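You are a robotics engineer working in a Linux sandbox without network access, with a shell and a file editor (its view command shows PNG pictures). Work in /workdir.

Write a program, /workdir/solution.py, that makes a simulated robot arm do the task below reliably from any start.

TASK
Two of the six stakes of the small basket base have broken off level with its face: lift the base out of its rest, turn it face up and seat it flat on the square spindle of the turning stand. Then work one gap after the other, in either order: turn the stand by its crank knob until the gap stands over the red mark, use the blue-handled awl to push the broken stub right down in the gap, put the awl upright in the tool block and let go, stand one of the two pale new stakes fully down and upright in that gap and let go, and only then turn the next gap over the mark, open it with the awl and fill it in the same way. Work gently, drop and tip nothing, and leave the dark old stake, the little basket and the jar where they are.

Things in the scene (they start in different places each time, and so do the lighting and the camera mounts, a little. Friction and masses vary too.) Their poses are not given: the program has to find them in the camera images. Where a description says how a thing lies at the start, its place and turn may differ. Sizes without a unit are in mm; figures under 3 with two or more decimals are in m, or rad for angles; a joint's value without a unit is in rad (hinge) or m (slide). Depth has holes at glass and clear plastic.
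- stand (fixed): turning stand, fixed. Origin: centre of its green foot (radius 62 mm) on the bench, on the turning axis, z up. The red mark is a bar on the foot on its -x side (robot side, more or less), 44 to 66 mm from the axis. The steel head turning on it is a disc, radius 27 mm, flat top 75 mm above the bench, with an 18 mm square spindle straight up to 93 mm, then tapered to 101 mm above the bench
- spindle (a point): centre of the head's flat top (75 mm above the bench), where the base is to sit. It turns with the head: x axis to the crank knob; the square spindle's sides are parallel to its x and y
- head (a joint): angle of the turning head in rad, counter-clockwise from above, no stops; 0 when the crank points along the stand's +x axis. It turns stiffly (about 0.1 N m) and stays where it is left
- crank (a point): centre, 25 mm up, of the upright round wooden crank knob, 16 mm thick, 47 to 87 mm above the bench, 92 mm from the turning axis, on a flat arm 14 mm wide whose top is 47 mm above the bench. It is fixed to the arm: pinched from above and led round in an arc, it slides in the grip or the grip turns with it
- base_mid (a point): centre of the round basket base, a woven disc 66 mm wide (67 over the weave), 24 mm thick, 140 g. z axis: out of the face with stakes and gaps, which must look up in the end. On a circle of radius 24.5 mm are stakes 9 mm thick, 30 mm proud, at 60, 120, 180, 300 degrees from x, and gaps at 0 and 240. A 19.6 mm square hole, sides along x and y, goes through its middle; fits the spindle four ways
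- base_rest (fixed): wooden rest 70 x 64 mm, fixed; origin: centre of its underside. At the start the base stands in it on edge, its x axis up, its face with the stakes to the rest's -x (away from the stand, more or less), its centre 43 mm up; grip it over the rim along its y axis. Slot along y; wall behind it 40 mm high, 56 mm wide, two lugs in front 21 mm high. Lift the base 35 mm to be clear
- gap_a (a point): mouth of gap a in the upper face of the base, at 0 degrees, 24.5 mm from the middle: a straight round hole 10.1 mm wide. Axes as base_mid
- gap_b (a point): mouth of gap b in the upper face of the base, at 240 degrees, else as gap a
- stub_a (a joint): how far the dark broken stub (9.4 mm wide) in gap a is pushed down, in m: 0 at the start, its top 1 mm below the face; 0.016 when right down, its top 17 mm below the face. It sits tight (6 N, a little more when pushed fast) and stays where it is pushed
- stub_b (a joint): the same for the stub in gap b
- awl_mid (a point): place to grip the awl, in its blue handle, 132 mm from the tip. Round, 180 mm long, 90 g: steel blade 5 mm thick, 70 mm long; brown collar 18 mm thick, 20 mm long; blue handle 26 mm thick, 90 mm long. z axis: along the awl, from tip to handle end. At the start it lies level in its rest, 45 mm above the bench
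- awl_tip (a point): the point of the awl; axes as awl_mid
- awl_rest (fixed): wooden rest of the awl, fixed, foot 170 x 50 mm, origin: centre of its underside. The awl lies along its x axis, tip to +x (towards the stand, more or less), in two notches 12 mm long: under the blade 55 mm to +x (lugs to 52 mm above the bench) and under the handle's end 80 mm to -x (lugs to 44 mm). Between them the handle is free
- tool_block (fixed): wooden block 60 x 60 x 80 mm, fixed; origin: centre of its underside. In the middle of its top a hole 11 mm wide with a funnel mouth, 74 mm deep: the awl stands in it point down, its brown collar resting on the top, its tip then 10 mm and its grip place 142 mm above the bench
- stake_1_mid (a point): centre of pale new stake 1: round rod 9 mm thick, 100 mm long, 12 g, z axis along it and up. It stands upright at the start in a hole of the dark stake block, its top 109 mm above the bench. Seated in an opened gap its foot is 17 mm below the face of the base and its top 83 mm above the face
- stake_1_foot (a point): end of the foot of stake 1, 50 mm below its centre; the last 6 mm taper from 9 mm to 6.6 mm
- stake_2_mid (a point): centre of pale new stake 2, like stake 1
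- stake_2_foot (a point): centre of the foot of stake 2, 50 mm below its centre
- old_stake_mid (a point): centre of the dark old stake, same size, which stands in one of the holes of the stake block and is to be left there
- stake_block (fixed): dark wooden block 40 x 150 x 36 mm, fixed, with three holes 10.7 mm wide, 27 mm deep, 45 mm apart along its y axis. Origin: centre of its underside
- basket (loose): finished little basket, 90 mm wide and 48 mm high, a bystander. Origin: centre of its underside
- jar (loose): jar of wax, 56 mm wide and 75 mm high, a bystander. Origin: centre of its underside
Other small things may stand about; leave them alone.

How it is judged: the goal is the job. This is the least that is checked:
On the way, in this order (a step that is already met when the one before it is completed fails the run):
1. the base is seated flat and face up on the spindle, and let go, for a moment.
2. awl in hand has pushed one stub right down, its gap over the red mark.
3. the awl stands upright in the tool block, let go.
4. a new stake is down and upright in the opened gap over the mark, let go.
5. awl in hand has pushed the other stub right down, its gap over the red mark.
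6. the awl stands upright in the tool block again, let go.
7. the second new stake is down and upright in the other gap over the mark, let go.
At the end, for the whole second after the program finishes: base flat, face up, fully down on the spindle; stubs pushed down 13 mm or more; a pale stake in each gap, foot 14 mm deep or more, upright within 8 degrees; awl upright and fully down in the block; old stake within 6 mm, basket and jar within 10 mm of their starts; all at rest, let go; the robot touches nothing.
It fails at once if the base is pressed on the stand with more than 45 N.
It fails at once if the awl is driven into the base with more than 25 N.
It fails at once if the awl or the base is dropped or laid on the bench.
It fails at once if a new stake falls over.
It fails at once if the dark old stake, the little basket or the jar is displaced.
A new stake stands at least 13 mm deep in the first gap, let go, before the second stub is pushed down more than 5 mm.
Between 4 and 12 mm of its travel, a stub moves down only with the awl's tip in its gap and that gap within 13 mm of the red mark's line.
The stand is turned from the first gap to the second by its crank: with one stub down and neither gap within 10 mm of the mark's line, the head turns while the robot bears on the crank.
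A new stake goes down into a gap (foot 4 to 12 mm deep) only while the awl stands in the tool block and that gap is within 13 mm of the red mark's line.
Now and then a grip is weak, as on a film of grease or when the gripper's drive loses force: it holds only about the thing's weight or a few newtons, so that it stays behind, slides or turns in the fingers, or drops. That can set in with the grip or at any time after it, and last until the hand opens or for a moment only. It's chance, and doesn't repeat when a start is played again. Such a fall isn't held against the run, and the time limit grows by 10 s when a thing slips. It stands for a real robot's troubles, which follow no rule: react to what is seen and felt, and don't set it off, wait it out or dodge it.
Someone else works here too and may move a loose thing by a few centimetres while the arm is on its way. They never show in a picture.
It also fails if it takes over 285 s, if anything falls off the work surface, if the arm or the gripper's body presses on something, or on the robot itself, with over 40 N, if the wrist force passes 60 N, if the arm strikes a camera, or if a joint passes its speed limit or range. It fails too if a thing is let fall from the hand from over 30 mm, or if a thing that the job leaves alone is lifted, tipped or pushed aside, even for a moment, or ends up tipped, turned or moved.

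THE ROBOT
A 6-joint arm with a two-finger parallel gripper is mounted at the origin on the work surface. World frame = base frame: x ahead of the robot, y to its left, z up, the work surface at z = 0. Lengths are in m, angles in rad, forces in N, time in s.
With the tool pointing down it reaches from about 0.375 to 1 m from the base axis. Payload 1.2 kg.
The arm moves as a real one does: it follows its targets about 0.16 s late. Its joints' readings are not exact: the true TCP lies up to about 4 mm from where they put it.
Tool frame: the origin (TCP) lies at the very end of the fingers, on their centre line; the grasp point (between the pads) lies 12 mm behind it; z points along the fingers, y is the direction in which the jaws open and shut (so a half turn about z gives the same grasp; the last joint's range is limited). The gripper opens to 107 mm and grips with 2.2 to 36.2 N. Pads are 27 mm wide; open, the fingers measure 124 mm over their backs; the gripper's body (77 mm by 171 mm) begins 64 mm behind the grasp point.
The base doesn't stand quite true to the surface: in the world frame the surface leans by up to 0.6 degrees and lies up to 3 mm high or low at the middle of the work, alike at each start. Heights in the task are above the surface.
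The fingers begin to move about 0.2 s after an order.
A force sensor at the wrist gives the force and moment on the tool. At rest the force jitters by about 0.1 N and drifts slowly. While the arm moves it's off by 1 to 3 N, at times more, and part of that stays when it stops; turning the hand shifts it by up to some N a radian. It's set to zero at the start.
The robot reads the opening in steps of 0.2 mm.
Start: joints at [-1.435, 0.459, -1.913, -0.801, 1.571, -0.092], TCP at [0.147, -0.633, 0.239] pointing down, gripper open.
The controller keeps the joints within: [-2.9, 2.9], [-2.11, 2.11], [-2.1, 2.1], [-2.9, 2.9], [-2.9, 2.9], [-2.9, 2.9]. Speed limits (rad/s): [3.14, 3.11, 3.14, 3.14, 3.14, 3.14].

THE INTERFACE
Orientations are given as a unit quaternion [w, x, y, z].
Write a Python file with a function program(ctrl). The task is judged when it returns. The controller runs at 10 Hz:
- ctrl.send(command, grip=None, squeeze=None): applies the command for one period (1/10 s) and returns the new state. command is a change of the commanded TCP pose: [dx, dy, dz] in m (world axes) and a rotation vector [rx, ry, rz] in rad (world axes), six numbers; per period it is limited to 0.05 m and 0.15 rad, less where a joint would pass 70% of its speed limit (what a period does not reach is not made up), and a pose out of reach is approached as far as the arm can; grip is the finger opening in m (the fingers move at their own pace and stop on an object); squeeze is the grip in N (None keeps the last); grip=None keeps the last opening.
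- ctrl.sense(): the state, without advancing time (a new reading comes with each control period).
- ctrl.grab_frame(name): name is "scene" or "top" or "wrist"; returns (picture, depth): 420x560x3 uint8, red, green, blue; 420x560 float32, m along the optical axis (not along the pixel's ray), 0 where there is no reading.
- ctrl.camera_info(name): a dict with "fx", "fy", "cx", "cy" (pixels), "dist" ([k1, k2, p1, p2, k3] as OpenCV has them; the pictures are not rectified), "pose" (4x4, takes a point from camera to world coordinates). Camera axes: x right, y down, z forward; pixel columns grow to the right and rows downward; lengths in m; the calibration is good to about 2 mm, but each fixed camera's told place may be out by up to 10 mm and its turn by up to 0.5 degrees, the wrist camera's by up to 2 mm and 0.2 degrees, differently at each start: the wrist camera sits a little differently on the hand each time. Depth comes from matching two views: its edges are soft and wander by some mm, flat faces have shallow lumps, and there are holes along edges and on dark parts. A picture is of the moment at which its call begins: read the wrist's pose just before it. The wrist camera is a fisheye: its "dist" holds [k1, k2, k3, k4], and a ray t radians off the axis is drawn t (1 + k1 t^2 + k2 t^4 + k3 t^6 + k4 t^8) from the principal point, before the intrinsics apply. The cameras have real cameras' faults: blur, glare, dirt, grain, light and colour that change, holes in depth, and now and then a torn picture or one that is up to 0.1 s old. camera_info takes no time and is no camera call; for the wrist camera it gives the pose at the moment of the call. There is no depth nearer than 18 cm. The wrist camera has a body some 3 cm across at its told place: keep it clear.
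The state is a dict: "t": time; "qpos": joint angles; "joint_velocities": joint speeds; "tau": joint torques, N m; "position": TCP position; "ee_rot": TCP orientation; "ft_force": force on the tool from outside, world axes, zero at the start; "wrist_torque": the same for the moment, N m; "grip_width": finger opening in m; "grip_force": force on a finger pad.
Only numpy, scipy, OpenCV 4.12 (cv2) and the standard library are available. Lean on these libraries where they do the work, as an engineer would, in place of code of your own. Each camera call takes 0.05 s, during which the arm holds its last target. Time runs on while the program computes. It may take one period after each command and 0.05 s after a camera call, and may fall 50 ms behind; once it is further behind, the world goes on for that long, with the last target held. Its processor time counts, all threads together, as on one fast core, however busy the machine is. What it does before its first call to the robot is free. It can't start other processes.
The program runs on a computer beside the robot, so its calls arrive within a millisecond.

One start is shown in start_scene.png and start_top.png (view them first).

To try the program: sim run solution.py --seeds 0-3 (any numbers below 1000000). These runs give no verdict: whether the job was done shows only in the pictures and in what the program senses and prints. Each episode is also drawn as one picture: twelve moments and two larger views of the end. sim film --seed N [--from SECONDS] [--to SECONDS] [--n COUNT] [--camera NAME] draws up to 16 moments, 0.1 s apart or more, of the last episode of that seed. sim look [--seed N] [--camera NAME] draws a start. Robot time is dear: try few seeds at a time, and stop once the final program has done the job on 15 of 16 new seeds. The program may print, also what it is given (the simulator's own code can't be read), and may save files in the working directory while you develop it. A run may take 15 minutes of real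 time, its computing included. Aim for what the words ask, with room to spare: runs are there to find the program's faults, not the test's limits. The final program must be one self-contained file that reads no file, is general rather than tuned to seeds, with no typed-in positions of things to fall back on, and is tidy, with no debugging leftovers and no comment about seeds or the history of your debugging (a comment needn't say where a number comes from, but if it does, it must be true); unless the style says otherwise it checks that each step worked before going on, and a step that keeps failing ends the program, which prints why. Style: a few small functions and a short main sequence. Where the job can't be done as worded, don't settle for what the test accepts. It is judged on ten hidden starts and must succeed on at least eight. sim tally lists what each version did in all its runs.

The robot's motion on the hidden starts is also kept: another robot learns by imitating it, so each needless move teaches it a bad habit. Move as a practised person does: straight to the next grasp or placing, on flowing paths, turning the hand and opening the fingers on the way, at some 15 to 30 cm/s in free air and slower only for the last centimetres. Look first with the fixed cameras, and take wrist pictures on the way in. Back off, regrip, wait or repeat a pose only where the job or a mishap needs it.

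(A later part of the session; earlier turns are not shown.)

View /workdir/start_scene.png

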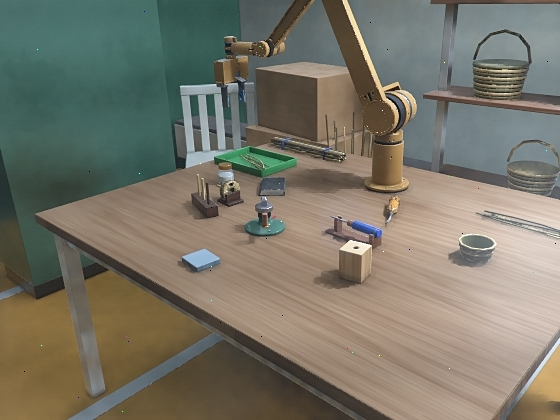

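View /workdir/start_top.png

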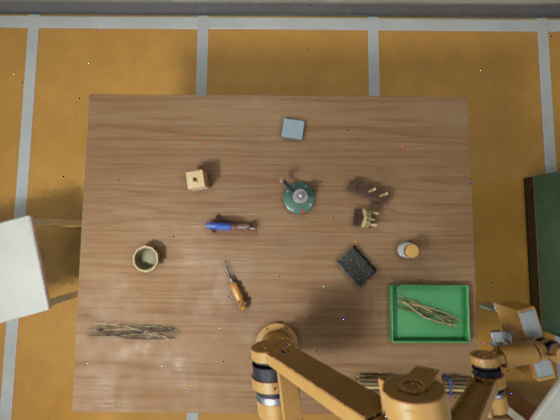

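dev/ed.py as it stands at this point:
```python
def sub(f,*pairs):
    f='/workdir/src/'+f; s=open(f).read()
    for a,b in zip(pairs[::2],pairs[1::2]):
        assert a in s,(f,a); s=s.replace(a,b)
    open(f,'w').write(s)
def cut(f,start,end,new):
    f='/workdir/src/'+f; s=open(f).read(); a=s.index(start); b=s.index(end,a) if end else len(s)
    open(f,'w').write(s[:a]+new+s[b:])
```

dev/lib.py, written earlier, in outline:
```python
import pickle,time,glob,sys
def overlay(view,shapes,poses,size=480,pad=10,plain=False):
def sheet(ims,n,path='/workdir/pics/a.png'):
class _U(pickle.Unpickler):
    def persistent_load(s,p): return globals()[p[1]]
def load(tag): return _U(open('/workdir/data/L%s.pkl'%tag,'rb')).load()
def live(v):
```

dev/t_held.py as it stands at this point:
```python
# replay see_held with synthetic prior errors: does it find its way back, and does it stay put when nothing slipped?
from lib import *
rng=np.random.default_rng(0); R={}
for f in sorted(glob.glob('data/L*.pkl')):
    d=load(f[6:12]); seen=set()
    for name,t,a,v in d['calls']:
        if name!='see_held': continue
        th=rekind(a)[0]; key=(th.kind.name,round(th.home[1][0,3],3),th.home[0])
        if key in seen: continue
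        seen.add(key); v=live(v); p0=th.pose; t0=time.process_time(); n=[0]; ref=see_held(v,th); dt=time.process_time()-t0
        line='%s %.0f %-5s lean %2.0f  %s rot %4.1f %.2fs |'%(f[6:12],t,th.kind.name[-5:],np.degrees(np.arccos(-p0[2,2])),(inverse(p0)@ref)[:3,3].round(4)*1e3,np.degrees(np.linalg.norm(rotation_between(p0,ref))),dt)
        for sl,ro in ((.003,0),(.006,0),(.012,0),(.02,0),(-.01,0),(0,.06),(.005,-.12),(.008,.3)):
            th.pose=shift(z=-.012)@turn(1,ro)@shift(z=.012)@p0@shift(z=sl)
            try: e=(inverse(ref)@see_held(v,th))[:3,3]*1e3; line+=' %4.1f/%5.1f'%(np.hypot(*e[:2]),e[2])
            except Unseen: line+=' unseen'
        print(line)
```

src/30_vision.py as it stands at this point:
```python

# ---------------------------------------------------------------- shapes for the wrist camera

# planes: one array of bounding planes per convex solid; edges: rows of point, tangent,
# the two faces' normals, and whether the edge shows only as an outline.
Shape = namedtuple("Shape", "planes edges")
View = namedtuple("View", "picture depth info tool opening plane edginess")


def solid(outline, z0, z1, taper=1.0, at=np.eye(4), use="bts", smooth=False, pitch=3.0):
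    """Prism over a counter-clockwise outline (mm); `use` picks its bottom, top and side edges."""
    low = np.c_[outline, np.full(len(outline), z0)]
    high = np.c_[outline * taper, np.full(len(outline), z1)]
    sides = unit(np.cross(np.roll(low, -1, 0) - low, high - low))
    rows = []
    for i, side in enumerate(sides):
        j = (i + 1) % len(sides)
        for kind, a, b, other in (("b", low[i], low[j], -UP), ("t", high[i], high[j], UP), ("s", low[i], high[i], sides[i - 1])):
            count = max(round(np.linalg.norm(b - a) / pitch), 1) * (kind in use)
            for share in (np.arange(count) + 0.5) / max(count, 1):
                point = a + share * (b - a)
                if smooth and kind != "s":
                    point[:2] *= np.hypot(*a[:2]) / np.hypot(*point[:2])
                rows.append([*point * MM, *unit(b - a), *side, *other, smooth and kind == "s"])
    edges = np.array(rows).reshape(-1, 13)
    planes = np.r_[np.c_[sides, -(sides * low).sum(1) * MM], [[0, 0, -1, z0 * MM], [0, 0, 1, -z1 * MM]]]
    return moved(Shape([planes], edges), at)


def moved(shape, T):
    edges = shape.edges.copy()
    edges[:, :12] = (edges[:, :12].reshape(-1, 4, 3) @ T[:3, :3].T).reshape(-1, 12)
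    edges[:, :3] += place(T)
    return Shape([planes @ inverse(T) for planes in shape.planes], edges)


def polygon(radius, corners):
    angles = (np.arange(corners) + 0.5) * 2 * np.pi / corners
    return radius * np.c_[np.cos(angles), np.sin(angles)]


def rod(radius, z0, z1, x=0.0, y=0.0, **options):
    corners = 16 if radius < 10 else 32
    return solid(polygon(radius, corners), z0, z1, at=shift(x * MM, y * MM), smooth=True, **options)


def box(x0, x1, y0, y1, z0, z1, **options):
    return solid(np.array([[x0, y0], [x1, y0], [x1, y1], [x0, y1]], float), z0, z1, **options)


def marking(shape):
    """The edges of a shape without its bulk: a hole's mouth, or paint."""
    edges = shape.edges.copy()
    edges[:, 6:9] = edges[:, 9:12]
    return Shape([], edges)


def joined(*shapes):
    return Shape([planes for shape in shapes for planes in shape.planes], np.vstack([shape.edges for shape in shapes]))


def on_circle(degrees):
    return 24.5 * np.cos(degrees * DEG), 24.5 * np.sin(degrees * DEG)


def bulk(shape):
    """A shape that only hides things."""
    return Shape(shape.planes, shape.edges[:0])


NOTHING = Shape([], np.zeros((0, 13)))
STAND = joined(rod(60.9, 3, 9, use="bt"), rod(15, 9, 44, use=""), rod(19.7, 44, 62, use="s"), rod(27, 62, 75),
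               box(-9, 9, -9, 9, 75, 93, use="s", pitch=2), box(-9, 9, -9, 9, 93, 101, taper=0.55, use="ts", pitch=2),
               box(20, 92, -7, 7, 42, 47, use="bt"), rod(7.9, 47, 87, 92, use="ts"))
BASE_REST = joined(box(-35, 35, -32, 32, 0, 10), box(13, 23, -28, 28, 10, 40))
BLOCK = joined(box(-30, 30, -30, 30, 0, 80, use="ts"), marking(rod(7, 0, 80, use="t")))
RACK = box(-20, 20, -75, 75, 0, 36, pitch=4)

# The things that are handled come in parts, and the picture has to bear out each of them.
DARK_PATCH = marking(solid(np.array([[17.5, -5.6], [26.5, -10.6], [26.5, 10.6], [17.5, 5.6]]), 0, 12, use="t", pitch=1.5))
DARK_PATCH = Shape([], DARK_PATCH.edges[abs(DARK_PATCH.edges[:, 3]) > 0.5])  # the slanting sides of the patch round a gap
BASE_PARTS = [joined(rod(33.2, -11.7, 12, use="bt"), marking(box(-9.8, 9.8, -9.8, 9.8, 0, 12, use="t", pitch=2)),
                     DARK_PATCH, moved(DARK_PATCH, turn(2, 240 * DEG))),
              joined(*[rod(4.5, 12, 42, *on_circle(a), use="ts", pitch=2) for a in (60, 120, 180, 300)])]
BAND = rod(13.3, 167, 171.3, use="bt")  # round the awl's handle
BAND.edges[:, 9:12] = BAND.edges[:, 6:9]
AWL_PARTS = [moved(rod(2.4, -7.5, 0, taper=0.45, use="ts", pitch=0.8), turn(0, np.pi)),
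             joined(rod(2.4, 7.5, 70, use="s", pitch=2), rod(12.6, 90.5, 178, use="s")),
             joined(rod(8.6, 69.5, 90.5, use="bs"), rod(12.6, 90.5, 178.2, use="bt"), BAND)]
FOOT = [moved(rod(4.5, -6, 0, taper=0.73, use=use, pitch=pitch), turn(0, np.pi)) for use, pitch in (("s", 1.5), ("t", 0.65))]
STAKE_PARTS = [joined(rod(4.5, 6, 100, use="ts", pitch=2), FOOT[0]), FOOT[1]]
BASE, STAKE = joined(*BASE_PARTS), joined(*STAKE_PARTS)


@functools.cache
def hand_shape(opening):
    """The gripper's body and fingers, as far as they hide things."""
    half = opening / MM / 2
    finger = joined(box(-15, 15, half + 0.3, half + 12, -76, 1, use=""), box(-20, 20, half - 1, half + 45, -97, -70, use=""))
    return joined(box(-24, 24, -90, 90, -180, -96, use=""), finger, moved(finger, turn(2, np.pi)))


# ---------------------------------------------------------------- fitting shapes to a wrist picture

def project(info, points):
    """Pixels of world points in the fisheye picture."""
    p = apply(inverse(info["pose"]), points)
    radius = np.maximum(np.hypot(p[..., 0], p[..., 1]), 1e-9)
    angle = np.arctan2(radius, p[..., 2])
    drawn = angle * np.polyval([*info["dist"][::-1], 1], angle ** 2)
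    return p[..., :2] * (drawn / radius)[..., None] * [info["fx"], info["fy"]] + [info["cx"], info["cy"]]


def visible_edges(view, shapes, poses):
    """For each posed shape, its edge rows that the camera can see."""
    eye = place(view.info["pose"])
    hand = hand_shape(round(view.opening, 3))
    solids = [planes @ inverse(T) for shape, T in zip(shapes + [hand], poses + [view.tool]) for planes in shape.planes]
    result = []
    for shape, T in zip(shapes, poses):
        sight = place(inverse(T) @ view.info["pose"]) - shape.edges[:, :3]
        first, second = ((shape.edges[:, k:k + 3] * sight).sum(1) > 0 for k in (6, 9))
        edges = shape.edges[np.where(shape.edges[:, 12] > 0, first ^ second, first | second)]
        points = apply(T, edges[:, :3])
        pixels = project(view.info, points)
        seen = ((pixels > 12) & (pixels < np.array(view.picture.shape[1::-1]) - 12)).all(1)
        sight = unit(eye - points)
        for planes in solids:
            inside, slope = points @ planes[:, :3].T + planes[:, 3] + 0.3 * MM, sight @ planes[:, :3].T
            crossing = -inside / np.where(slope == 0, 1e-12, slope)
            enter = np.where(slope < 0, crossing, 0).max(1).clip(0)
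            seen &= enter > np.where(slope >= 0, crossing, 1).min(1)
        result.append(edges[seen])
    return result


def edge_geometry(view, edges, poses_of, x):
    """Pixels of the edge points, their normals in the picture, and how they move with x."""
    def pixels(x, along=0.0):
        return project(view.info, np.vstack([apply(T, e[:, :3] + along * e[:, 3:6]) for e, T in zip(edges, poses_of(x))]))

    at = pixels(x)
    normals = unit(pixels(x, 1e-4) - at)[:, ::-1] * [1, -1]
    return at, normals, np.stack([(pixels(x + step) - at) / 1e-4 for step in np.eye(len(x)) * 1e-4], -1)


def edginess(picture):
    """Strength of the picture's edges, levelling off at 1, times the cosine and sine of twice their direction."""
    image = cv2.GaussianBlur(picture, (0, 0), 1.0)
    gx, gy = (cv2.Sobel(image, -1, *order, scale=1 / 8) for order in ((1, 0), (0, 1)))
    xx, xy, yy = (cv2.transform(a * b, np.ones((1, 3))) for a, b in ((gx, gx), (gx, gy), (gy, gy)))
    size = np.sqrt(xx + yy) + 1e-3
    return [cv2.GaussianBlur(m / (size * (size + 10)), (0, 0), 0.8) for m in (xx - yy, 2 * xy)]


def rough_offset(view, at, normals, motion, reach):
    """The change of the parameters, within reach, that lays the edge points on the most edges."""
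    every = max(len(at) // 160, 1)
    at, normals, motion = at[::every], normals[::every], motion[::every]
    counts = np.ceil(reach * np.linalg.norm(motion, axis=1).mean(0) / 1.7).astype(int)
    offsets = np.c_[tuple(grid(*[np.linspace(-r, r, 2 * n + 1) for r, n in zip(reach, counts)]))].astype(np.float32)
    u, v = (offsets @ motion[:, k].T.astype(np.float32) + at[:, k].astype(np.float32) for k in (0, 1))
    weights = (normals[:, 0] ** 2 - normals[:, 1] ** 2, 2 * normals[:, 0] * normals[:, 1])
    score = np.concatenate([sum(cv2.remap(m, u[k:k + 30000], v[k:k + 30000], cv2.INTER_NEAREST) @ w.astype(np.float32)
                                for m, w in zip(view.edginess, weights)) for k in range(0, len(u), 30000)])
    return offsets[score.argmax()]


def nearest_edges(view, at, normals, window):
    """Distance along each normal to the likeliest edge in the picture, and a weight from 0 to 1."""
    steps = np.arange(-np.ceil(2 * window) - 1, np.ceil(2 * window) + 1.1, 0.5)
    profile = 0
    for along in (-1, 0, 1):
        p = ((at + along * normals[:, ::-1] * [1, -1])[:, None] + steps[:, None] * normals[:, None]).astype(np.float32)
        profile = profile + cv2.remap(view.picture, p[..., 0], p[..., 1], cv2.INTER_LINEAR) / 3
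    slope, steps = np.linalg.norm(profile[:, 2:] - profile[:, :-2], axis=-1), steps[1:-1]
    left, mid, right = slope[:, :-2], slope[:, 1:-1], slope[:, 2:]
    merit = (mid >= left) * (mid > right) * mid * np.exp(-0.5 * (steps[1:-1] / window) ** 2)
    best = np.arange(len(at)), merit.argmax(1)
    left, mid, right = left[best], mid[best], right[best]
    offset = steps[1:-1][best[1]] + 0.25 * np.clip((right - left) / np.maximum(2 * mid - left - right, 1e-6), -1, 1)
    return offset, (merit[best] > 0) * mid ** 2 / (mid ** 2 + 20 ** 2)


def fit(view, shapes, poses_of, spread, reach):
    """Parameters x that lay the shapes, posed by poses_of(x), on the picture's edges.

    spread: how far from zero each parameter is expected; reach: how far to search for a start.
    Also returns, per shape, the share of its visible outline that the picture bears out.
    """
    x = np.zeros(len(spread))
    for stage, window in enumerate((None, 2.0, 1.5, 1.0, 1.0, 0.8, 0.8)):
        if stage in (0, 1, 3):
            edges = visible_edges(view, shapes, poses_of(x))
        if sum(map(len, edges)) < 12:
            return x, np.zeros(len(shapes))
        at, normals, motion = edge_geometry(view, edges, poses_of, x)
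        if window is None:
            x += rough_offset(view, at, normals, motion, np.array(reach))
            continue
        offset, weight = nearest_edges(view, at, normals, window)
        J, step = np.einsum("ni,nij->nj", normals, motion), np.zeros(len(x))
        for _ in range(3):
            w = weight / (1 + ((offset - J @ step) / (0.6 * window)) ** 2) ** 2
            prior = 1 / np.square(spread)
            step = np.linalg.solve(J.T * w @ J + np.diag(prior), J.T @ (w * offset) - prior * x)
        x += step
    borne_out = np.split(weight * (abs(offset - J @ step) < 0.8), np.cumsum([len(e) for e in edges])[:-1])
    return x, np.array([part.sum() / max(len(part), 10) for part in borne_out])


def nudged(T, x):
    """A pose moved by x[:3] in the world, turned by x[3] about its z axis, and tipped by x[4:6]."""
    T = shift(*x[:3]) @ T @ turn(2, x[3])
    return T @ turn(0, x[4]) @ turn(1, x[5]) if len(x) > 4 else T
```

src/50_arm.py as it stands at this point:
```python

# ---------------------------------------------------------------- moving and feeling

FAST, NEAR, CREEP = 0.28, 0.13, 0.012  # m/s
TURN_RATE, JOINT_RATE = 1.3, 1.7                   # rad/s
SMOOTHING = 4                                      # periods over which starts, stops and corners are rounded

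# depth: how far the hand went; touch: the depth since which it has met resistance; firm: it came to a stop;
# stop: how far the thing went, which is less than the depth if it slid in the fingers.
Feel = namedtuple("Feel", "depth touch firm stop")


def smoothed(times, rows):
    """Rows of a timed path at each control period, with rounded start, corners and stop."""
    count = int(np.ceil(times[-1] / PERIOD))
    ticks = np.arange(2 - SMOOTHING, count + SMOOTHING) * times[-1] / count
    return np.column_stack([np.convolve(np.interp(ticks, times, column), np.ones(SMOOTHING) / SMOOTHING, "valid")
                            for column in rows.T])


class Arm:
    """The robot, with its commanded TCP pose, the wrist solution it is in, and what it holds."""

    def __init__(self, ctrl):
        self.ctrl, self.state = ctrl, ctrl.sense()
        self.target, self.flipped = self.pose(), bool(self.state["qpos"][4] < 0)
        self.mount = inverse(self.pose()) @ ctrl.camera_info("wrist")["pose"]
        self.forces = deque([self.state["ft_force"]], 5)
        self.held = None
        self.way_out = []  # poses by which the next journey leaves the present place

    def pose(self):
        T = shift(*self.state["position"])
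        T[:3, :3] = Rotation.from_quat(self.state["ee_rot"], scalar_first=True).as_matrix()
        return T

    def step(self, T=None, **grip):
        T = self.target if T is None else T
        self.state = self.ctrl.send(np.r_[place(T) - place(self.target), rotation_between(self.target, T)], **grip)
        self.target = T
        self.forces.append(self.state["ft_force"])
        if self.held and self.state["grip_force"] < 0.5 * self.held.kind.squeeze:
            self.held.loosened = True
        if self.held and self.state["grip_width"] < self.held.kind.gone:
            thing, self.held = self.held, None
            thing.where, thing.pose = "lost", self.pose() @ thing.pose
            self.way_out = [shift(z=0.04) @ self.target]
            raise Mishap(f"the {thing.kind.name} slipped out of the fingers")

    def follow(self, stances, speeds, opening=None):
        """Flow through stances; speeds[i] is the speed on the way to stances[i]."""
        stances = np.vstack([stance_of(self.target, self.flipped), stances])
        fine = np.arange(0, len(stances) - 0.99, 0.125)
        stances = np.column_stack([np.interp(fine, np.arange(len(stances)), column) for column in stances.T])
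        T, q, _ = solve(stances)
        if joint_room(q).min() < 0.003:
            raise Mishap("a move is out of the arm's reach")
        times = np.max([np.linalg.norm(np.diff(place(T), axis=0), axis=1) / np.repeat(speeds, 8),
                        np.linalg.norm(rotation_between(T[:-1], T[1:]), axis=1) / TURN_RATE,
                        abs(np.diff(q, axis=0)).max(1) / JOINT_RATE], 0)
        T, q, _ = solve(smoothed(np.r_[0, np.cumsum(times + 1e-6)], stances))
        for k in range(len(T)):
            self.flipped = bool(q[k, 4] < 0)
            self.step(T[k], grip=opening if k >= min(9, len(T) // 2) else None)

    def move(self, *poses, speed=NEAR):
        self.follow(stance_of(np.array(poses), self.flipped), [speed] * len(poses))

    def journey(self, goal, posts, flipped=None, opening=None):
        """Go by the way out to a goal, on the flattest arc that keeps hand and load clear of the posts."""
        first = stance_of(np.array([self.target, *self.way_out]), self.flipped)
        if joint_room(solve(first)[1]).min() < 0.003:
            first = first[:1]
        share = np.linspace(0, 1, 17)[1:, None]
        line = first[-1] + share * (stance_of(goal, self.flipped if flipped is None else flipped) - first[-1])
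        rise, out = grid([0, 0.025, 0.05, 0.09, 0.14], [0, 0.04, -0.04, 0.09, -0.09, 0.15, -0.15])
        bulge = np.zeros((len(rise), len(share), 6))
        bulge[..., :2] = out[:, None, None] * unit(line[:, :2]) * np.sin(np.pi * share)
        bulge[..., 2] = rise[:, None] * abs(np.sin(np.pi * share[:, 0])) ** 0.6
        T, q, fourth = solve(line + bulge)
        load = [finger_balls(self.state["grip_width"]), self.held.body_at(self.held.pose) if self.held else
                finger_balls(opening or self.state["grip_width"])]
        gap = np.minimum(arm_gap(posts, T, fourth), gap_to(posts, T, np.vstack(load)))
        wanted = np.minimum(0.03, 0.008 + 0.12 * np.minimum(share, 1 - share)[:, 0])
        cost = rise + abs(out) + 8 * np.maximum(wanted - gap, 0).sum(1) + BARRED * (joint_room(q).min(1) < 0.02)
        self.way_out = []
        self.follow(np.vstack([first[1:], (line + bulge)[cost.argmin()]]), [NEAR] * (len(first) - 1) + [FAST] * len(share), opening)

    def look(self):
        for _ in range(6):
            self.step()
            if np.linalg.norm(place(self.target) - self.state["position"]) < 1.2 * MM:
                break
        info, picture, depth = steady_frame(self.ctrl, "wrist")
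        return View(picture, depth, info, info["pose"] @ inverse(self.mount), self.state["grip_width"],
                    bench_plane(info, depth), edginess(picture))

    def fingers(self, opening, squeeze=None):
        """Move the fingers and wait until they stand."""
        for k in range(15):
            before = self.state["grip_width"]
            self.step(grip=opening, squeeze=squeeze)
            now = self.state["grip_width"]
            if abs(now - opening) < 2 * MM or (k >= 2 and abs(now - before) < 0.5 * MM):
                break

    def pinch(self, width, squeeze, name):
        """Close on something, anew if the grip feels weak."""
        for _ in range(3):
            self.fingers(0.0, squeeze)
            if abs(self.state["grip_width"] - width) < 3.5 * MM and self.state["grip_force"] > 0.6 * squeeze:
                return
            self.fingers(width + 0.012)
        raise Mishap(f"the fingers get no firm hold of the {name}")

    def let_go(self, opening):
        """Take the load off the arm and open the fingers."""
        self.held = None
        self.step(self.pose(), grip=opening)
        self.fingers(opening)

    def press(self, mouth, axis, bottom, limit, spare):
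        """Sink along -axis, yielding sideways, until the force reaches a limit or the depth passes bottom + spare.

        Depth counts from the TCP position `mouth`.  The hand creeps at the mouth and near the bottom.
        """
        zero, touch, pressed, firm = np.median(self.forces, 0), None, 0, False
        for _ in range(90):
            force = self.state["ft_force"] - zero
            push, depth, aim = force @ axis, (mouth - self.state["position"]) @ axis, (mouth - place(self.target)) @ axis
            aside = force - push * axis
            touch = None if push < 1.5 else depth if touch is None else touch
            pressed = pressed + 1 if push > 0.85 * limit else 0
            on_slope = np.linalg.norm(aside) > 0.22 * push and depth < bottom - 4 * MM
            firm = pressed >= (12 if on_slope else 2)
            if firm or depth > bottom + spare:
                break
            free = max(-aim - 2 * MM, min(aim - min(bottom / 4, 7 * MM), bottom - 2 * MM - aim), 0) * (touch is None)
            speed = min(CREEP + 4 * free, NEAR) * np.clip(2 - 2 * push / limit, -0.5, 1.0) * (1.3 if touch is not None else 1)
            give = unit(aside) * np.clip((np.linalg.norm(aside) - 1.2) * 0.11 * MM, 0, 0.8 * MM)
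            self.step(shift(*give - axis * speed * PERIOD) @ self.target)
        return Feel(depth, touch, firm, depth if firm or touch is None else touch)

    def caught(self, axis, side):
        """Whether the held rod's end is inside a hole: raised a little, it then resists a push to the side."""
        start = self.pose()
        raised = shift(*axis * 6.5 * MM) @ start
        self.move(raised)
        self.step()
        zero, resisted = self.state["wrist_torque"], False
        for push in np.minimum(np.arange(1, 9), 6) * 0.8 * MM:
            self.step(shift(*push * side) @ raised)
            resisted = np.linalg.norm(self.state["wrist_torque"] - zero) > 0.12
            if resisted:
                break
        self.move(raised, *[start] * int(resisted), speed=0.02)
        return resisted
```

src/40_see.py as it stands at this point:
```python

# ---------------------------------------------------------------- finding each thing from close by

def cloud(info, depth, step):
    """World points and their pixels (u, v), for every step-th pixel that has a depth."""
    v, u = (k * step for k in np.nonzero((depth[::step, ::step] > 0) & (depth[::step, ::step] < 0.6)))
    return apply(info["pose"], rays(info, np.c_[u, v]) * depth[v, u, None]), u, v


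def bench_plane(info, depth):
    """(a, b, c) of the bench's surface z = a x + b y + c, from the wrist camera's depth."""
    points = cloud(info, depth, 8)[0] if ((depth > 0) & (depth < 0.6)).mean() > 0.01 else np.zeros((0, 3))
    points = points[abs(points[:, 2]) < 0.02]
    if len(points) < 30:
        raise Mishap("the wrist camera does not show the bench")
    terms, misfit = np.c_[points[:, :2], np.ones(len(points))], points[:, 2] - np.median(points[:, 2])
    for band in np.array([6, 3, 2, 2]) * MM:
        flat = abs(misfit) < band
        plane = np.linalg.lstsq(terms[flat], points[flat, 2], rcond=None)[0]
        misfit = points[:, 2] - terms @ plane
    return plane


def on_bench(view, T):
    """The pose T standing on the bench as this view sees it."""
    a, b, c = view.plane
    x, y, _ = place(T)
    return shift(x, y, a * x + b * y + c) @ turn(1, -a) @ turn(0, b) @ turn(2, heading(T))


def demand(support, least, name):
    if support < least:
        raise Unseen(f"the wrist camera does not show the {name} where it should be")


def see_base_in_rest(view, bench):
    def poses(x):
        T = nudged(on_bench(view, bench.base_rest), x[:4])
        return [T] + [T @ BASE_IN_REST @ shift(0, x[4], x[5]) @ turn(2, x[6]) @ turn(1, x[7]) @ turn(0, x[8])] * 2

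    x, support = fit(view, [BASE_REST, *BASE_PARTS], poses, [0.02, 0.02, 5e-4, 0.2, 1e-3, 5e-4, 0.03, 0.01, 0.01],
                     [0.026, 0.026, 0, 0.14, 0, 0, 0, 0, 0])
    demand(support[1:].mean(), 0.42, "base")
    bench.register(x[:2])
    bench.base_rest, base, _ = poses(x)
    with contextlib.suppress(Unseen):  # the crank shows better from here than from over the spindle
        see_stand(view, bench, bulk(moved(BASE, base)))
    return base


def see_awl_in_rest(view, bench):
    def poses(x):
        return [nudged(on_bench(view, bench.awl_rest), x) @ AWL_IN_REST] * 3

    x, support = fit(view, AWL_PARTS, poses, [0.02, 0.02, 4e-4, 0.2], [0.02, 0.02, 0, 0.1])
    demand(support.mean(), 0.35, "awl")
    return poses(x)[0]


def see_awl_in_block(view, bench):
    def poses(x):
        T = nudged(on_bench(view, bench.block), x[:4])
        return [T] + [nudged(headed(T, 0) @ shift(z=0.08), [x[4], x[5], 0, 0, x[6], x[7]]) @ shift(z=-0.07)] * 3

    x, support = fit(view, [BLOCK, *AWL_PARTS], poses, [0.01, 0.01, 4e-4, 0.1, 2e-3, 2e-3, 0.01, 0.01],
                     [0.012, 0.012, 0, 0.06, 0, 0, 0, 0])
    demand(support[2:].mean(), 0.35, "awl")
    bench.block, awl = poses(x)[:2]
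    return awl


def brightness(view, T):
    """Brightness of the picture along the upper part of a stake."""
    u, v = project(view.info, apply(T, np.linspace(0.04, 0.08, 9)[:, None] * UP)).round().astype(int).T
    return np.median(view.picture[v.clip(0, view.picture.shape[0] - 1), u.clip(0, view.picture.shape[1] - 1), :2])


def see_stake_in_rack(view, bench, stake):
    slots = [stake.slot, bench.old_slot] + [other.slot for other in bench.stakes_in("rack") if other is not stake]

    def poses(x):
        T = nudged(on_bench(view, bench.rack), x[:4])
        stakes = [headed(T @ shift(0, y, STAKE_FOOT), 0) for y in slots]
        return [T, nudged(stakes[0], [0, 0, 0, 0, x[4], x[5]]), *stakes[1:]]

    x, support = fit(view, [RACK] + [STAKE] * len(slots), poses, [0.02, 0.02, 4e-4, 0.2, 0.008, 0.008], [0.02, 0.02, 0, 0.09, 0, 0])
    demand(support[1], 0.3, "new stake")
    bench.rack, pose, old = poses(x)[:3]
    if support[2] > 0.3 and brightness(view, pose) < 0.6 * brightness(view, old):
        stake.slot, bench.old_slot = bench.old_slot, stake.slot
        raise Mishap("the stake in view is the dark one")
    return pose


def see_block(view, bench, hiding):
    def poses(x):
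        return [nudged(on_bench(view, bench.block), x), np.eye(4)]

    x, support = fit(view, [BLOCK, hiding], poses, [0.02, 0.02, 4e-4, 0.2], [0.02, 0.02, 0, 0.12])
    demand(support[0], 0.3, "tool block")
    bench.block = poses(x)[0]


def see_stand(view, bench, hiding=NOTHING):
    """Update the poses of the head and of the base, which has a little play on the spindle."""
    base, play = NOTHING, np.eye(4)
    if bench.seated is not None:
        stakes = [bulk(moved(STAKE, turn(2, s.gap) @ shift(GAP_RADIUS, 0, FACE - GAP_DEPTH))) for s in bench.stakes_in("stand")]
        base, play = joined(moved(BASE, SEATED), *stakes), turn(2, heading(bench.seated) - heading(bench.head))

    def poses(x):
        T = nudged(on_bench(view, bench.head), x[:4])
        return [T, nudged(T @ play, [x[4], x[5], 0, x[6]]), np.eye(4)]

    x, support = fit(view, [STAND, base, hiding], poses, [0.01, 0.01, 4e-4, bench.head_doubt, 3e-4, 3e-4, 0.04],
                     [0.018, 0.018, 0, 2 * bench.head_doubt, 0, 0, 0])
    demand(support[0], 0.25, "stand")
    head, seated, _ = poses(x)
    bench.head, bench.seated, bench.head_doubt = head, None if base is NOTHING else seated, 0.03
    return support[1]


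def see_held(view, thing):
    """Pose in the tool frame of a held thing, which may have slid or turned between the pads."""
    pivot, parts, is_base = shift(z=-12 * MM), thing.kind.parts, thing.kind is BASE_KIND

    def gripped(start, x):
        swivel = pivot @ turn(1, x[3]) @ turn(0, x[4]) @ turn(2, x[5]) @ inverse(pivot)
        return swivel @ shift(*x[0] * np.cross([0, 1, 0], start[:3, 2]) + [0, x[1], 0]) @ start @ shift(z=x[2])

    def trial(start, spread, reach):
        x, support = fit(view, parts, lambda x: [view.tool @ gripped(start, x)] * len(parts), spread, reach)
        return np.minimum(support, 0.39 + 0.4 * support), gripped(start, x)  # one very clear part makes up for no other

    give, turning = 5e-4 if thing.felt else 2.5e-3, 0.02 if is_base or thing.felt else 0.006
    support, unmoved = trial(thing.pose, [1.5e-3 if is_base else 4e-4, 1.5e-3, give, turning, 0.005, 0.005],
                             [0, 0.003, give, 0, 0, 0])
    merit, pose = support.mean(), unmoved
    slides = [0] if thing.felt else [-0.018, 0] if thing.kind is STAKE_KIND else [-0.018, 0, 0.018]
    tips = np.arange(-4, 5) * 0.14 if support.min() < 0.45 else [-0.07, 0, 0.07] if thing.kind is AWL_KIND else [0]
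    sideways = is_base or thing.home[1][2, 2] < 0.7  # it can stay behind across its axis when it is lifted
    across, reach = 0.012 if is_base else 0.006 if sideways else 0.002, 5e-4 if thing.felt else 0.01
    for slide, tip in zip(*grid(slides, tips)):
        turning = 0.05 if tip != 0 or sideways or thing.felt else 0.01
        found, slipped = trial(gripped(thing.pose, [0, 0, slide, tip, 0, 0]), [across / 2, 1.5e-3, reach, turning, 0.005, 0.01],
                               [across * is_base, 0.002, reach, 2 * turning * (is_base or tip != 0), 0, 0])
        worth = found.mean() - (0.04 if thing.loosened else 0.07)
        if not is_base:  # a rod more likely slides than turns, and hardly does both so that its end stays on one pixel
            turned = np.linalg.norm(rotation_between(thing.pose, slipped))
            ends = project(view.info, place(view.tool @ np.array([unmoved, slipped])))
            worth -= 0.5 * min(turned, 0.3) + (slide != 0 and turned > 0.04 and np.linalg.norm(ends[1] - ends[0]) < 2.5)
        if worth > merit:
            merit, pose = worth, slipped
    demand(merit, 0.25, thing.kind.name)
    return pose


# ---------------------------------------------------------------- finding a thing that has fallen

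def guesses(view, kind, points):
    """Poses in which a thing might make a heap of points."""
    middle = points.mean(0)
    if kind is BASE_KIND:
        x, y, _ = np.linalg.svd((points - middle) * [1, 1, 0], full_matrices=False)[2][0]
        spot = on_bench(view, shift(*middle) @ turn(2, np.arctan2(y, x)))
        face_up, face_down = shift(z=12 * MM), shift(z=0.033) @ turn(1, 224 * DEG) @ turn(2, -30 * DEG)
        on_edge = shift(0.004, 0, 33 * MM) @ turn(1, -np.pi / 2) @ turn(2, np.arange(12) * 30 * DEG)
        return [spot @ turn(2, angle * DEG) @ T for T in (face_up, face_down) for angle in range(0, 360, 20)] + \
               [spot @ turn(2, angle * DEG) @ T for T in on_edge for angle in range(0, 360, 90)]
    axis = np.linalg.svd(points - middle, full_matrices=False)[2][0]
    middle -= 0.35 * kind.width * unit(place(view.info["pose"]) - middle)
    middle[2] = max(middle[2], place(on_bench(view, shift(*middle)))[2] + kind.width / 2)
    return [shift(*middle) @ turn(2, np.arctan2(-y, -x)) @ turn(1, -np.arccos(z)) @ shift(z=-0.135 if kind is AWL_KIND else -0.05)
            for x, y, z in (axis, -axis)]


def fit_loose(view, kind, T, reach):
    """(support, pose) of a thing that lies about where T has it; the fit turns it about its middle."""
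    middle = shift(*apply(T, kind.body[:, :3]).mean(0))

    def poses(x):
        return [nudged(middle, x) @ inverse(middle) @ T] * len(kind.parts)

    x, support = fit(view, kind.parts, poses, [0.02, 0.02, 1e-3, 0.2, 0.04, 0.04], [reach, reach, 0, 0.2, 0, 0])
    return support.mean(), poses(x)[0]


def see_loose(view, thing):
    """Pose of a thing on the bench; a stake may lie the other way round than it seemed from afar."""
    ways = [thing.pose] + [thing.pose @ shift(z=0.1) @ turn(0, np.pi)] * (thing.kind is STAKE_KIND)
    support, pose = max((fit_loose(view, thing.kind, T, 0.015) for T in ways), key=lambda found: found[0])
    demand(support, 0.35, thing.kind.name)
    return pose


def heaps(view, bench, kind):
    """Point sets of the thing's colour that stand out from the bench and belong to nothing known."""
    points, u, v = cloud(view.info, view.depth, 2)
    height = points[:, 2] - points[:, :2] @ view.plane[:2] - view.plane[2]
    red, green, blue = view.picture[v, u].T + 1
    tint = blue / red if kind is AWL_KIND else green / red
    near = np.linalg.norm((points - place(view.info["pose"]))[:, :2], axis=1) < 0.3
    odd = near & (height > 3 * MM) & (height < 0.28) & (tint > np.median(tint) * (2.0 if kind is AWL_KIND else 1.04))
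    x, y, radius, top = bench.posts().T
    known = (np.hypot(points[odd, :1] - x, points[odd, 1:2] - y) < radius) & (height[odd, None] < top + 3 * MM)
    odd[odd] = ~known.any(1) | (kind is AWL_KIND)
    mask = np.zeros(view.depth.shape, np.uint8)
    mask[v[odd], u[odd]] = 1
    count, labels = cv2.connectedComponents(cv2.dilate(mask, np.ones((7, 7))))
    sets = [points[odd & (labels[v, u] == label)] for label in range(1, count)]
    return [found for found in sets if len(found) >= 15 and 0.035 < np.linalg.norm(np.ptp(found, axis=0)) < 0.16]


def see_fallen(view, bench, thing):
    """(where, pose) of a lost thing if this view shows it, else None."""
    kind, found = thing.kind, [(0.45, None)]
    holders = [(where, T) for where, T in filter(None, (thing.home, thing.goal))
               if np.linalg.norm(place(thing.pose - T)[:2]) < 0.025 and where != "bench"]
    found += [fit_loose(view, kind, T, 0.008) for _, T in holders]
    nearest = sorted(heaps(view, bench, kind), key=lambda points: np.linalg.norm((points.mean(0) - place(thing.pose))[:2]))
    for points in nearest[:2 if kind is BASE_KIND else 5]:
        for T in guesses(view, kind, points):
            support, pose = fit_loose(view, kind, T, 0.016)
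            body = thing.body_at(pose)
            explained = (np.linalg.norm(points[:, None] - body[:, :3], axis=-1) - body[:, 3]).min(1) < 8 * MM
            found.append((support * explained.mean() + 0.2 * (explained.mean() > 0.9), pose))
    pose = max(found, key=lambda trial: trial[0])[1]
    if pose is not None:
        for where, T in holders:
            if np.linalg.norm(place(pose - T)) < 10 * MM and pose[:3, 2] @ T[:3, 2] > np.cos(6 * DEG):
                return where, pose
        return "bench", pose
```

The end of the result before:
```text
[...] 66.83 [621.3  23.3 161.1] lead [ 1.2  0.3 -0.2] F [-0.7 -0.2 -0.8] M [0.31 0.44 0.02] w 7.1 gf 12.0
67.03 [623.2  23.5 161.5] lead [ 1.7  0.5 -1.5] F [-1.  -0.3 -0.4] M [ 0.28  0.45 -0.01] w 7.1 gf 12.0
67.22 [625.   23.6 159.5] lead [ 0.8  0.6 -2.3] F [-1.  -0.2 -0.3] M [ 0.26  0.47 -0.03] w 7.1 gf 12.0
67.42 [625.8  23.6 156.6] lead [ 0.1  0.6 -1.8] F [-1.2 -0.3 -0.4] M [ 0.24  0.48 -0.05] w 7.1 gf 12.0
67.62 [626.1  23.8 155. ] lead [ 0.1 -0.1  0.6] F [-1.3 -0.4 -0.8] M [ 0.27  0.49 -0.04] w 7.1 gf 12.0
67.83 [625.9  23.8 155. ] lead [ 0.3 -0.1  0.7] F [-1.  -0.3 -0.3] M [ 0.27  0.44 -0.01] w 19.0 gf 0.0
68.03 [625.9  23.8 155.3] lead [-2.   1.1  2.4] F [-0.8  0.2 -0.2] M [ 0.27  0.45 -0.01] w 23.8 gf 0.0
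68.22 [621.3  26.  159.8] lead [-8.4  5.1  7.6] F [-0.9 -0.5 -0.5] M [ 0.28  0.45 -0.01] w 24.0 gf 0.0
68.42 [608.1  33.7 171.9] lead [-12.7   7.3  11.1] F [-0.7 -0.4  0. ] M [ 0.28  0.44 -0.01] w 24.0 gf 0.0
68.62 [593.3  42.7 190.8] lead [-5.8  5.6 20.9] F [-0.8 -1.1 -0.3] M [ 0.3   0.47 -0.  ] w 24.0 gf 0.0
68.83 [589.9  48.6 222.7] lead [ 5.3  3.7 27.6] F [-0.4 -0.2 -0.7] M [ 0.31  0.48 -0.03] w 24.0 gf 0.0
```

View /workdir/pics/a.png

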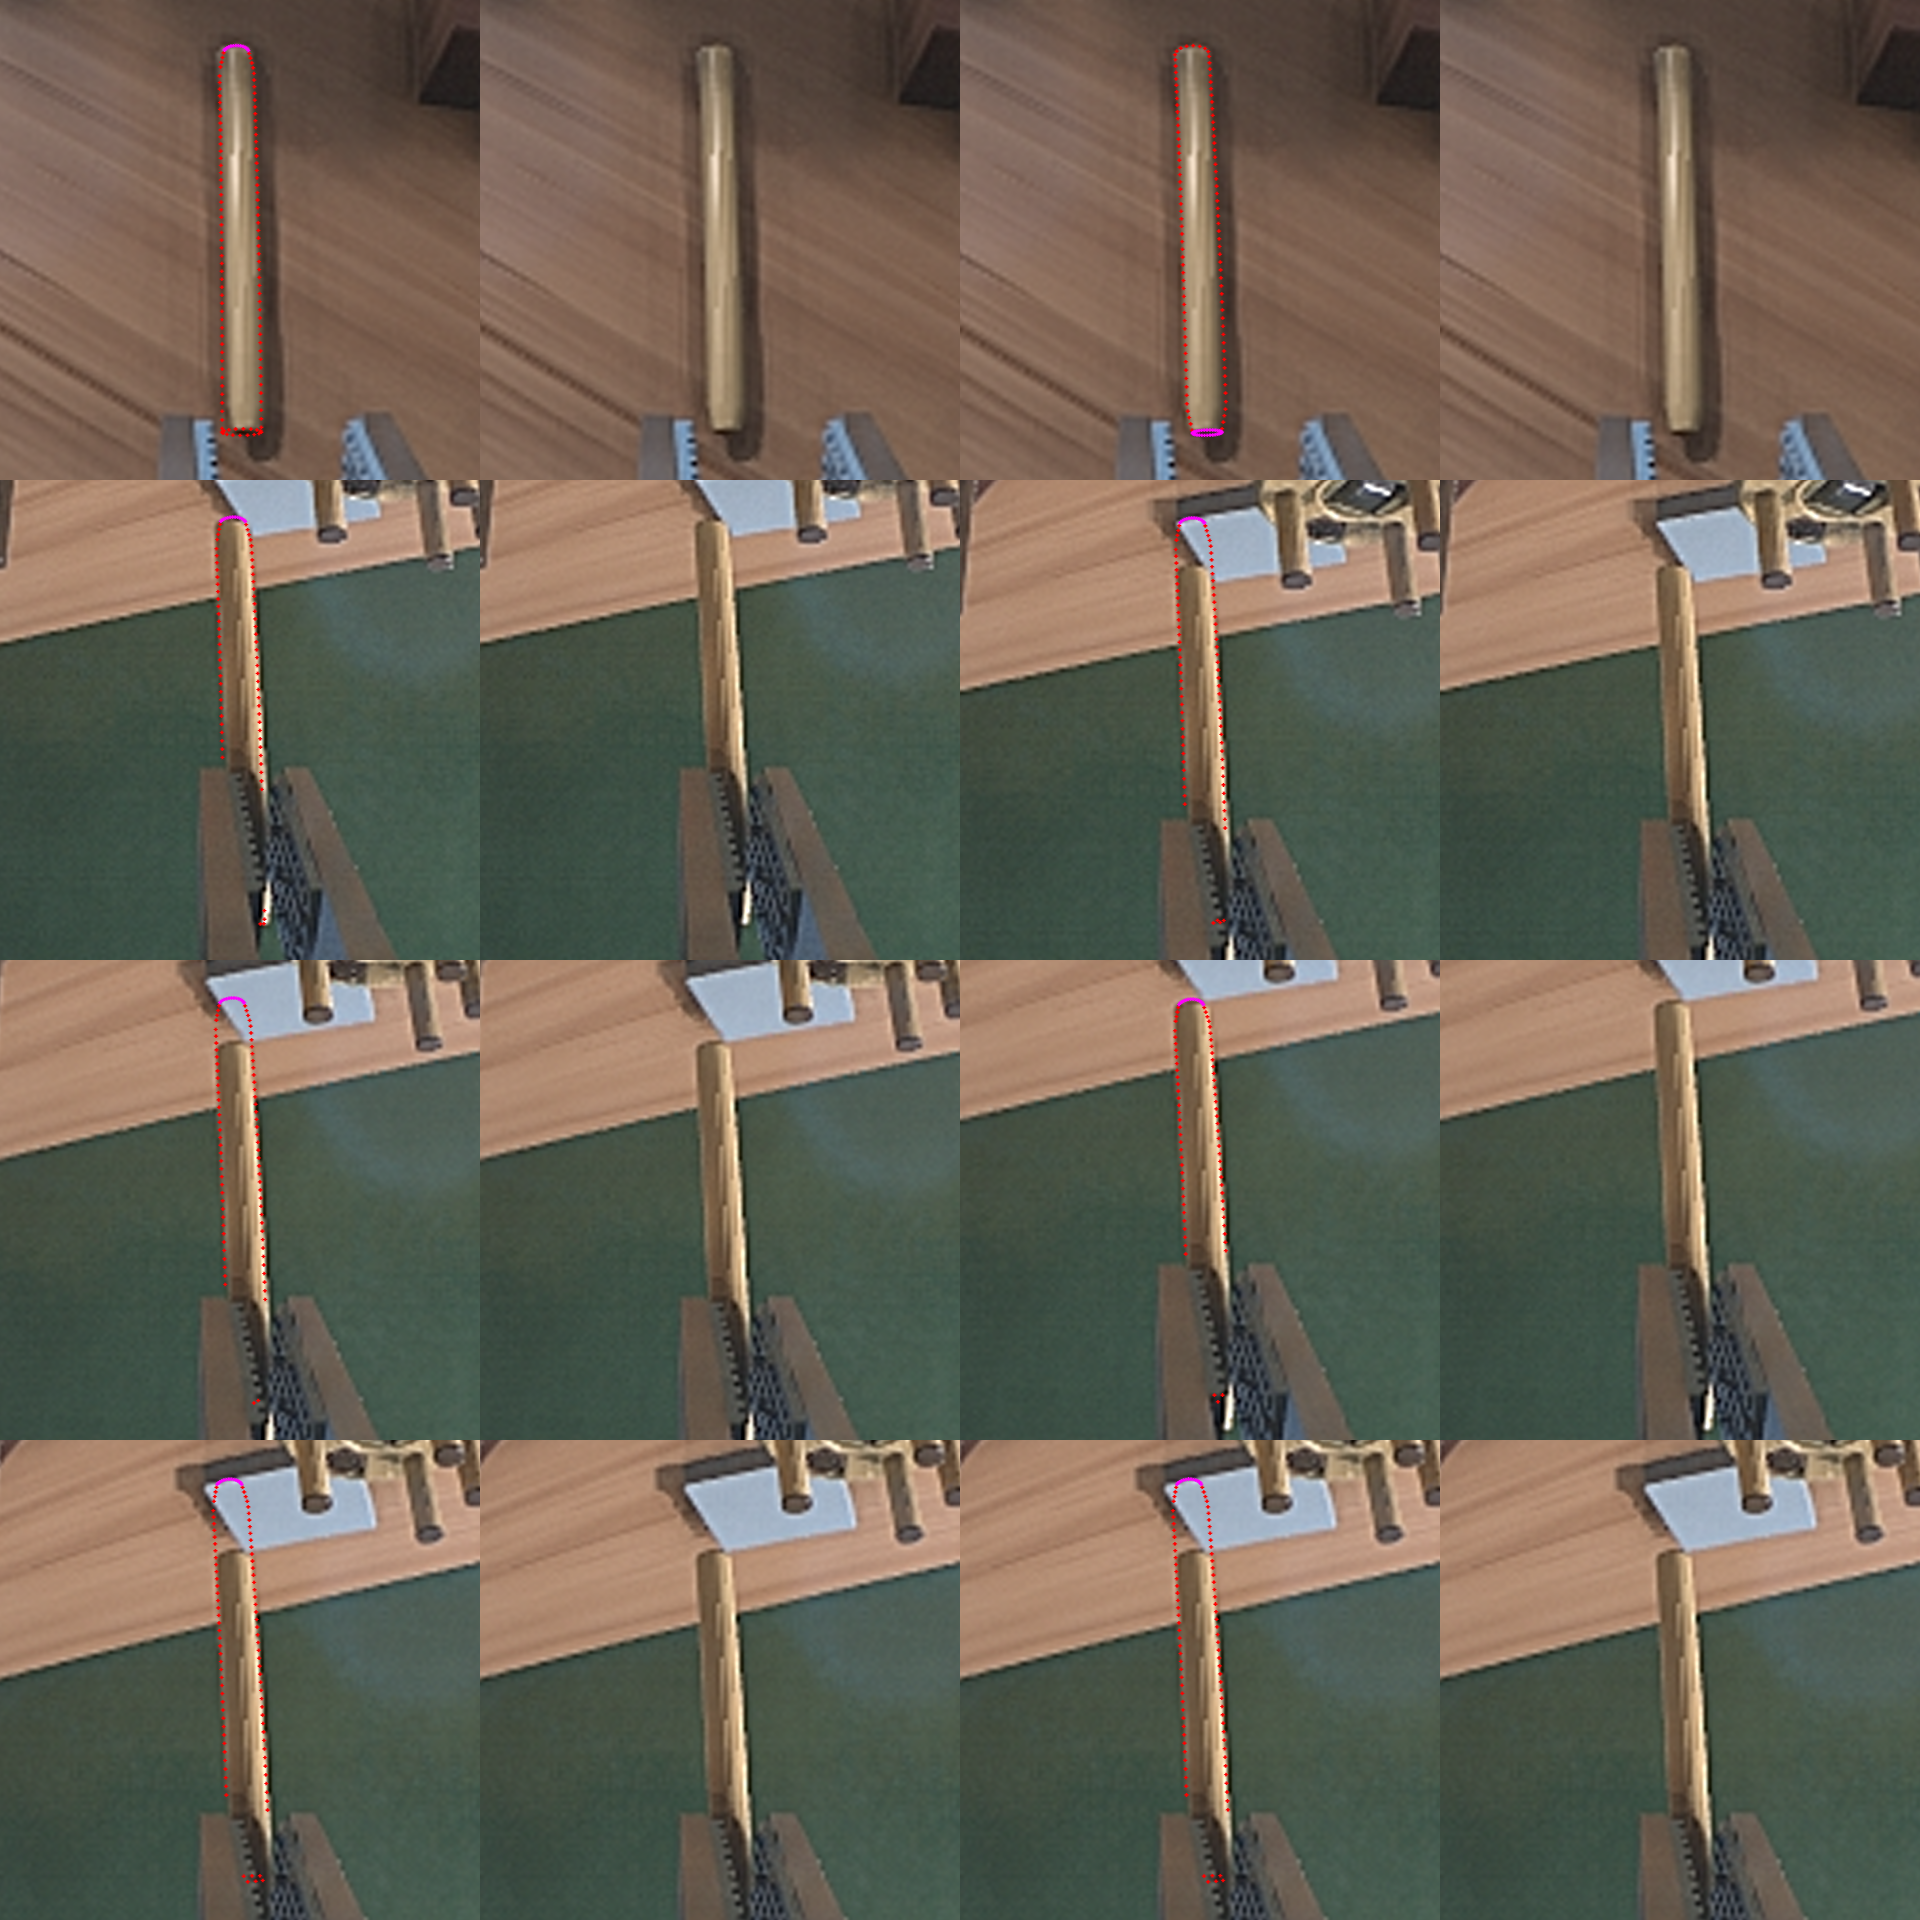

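```bash
cd /workdir/dev; export OMP_NUM_THREADS=1; cp ../data/L983200.pkl ../data/Lk83200.pkl; cp ../data/L405936.pkl ../data/Lk05936.pkl; python - <<'E'
from ed import *
sub('30_vision.py','STAKE_PARTS = [joined(rod(4.5, 6, 100, use="ts", pitch=2), FOOT[0]), FOOT[1]]','STAKE_PARTS = [rod(4.5, 12, 100, use="ts", pitch=2), joined(rod(4.5, 6, 12, use="s", pitch=1.5), FOOT[0]), FOOT[1]]')
sub('50_arm.py','zero) > 0.12','zero) > 0.08')
cut('40_see.py','def see_loose(','def heaps(','''def thinning(view, T):
    """By how many pixels a stake looks thinner than full just inside the end at T's origin."""
    edges = visible_edges(view, [rod(4.5, 0.5, 3, use="s", pitch=0.5)], [T])
    at, normals, _ = edge_geometry(view, edges, lambda _: [T], [0.0])
    if len(at) == 0:
        return 0.0
    offset, weight = nearest_edges(view, at, normals, 1.2)
    return np.average(offset * np.sign(((at.mean(0) - at) * normals).sum(1)), weights=weight + 0.01)


def foot_first(view, T):
    """The pose of a lying stake, turned end for end if its taper shows at the other end."""
    return max(T, T @ shift(z=0.1) @ turn(0, np.pi), key=lambda way: thinning(view, way))


def see_loose(view, thing):
    support, pose = fit_loose(view, thing.kind, thing.pose, 0.015)
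    demand(support, 0.35, thing.kind.name)
    return foot_first(view, pose) if thing.kind is STAKE_KIND else pose


''')
sub('40_see.py','        return "bench", pose\n','        return "bench", foot_first(view, pose) if kind is STAKE_KIND else pose\n')
from lib import *
for tag in ('k83200','k05936'):
  d=load(tag)
  for name,t,a,v in d['calls']:
    if name in('see_fallen','see_loose'):
      v=live(v); a=rekind(a); P=see_fallen(v,*a)[1] if name=='see_fallen' else see_loose(v,*a); print(tag,name,place(P),thinning(v,P),thinning(v,P@shift(z=.1)@turn(0,np.pi)))
E
cd ..; python dev/t_held.py 2>&1 | grep stake
```

```text
k83200 see_fallen [ 0.51 -0.11 -0.  ] 0.9119222462536722 0.5305652293041861
k83200 see_loose [ 0.51 -0.11 -0.  ] 0.7170633690158771 -0.03667147843701648
k05936 see_fallen [ 0.62 -0.17 -0.  ] 0.7142031157038995 0.5730045933666645
k05936 see_loose [ 0.56 -0.09 -0.  ] 1.1574148625328244 0.9558955094736875
056923 43 stake lean  0  [-0.3  0.3 -0.5] rot  0.0 0.25s |  0.2/  1.4  0.0/ -0.2  0.3/  0.4  0.1/  0.2  0.0/ -0.2  4.2/ 10.4  2.6/ -8.8  0.3/  0.3
056923 77 stake lean  7  [ 0.6  0.5 -0.1] rot  0.1 0.04s |  0.1/  0.4  0.4/  1.7  0.3/  0.5  0.2/  0.3  0.1/ -0.2  3.9/  8.1  4.0/ -9.1  4.0/  8.2
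173386 43 stake lean  7  [-0.6  1.1  0.4] rot  0.1 0.04s |  0.1/  0.4  0.1/ -0.0  0.2/ -0.2  0.1/ -0.1  0.2/ -0.3  4.1/  8.6  0.1/ -0.0  4.4/  9.1
173386 76 stake lean  7  [1.4 0.5 0.9] rot  0.1 0.04s |  0.1/  0.3  0.2/  0.6  0.3/  0.5  0.2/  0.4  0.1/  0.1  4.1/  8.3  3.5/ -7.6  4.5/  9.2
224507 38 stake lean 22  [-1.2 -0.6  0.1] rot  0.0 0.04s |  0.1/  0.3  0.6/ -1.0  0.6/ -1.0  0.5/ -0.8  0.6/ -1.0  4.7/  6.4 11.3/-15.8  0.2/  0.0
224507 68 stake lean 22  [-0.3 -1.5  1.1] rot  0.1 0.04s |  0.2/  0.5  0.5/  1.2  0.5/ -0.6  0.4/ -0.4  0.5/ -0.7  4.6/  6.6 10.6/-14.4  4.7/ -6.2
405936 50 stake lean 65  [-0.1 -0.   0.1] rot  0.0 0.05s |  0.1/  0.1  0.2/  0.2  1.4/ -0.5  1.6/ -0.6  1.9/ -0.7  4.9/  1.7 10.4/ -3.8 23.0/  8.0
405936 82 stake lean  7  [-0.2 -0.  -0.4] rot  0.1 0.04s |  0.1/  0.5  0.2/  0.4  0.3/  0.6  0.2/  0.3  0.2/ -0.6  3.3/ -7.4  2.7/ -6.4  0.3/  0.4
436655 43 stake lean  7  [-0.1  0.7  0.1] rot  0.1 0.26s |  4.0/  6.9  0.7/ -1.1  0.3/  0.5  5.6/ 10.5  0.1/ -0.4  7.0/-15.6 12.3/-26.2  9.4/ 17.3
436655 74 stake lean  7  [-0.1  0.6 -0.1] rot  0.1 0.05s |  0.2/  0.7  0.6/ -1.4  0.4/ -0.9  0.1/ -0.2  0.2/ -0.5  3.5/  6.9  3.9/ -8.8  3.4/  7.1
682869 42 stake lean  7  [-0.1 -1.4  0.4] rot  0.1 0.04s |  0.1/  0.3  0.2/  0.6  0.4/  0.6  0.3/  0.4  0.2/  0.2  4.0/  7.6  6.1/-13.2  7.8/ 15.7
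682869 96 stake lean  0  [1.4 0.5 0.9] rot  0.1 0.04s |  0.2/  0.7  0.4/  1.7  0.5/  1.2  0.3/  0.8  0.2/  0.4  4.0/ 10.4  0.4/  0.9  4.0/ 10.7
877125 43 stake lean  8  [-0.  -0.5 -0.5] rot  0.1 0.04s |  0.4/  1.7  0.6/  2.8  0.5/  1.6  0.3/ -0.4  0.4/ -0.7  4.6/ 10.2 11.7/-24.5  3.6/  8.1
877125 103 stake lean 15  [ 0.  -0.4 -0.3] rot  0.1 0.04s |  0.2/  1.0  0.5/  2.8  0.4/  1.3  0.2/ -0.2  0.3/ -0.3  4.4/  8.3  4.5/ -8.1 20.1/ 19.9
983200 39 stake lean  7  [-0.6 -1.4 -6.5] rot  0.0 0.29s |  0.2/  2.0  0.1/  2.2  0.3/-10.3  0.1/  0.7  0.2/ -3.2  5.3/  5.8  5.9/  5.6 10.2/ -7.1
983200 51 stake lean 55  [ 0.  -0.4  0.4] rot  0.1 0.04s |  0.1/  1.3  0.2/  1.5  1.9/  0.2  0.1/  0.1 14.1/ -8.5  4.7/  1.7 10.9/ -6.7 10.8/ -6.6
983200 96 stake lean  7  [-0.6 -1.   0.6] rot  0.1 0.04s |  0.1/  0.4  0.3/  3.3  0.0/  0.1  0.1/  0.3  0.1/ -0.1  4.0/  8.1  9.5/  3.4  4.0/  8.2
k05936 50 stake lean 65  [-0.1 -0.   0.1] rot  0.0 0.04s |  0.1/  0.1  0.2/  0.2  1.4/ -0.5  1.6/ -0.6  1.9/ -0.7  4.9/  1.7 10.4/ -3.8 23.0/  8.0
k05936 82 stake lean  7  [-0.2 -0.  -0.4] rot  0.1 0.04s |  0.1/  0.5  0.2/  0.4  0.3/  0.6  0.2/  0.3  0.2/ -0.6  3.3/ -7.4  2.7/ -6.4  0.3/  0.4
k83200 39 stake lean  7  [-0.6 -1.4 -6.5] rot  0.0 0.25s |  0.2/  2.0  0.1/  2.2  0.3/-10.3  0.1/  0.7  0.2/ -3.2  5.3/  5.8  5.9/  5.6 10.2/ -7.1
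k83200 51 stake lean 55  [ 0.  -0.4  0.4] rot  0.1 0.04s |  0.1/  1.3  0.2/  1.5  1.9/  0.2  0.1/  0.1 14.1/ -8.5  4.7/  1.7 10.9/ -6.7 10.8/ -6.6
k83200 96 stake lean  7  [-0.6 -1.   0.6] rot  0.1 0.04s |  0.1/  0.4  0.3/  3.3  0.0/  0.1  0.1/  0.3  0.1/ -0.1  4.0/  8.1  9.5/  3.4  4.0/  8.2
```

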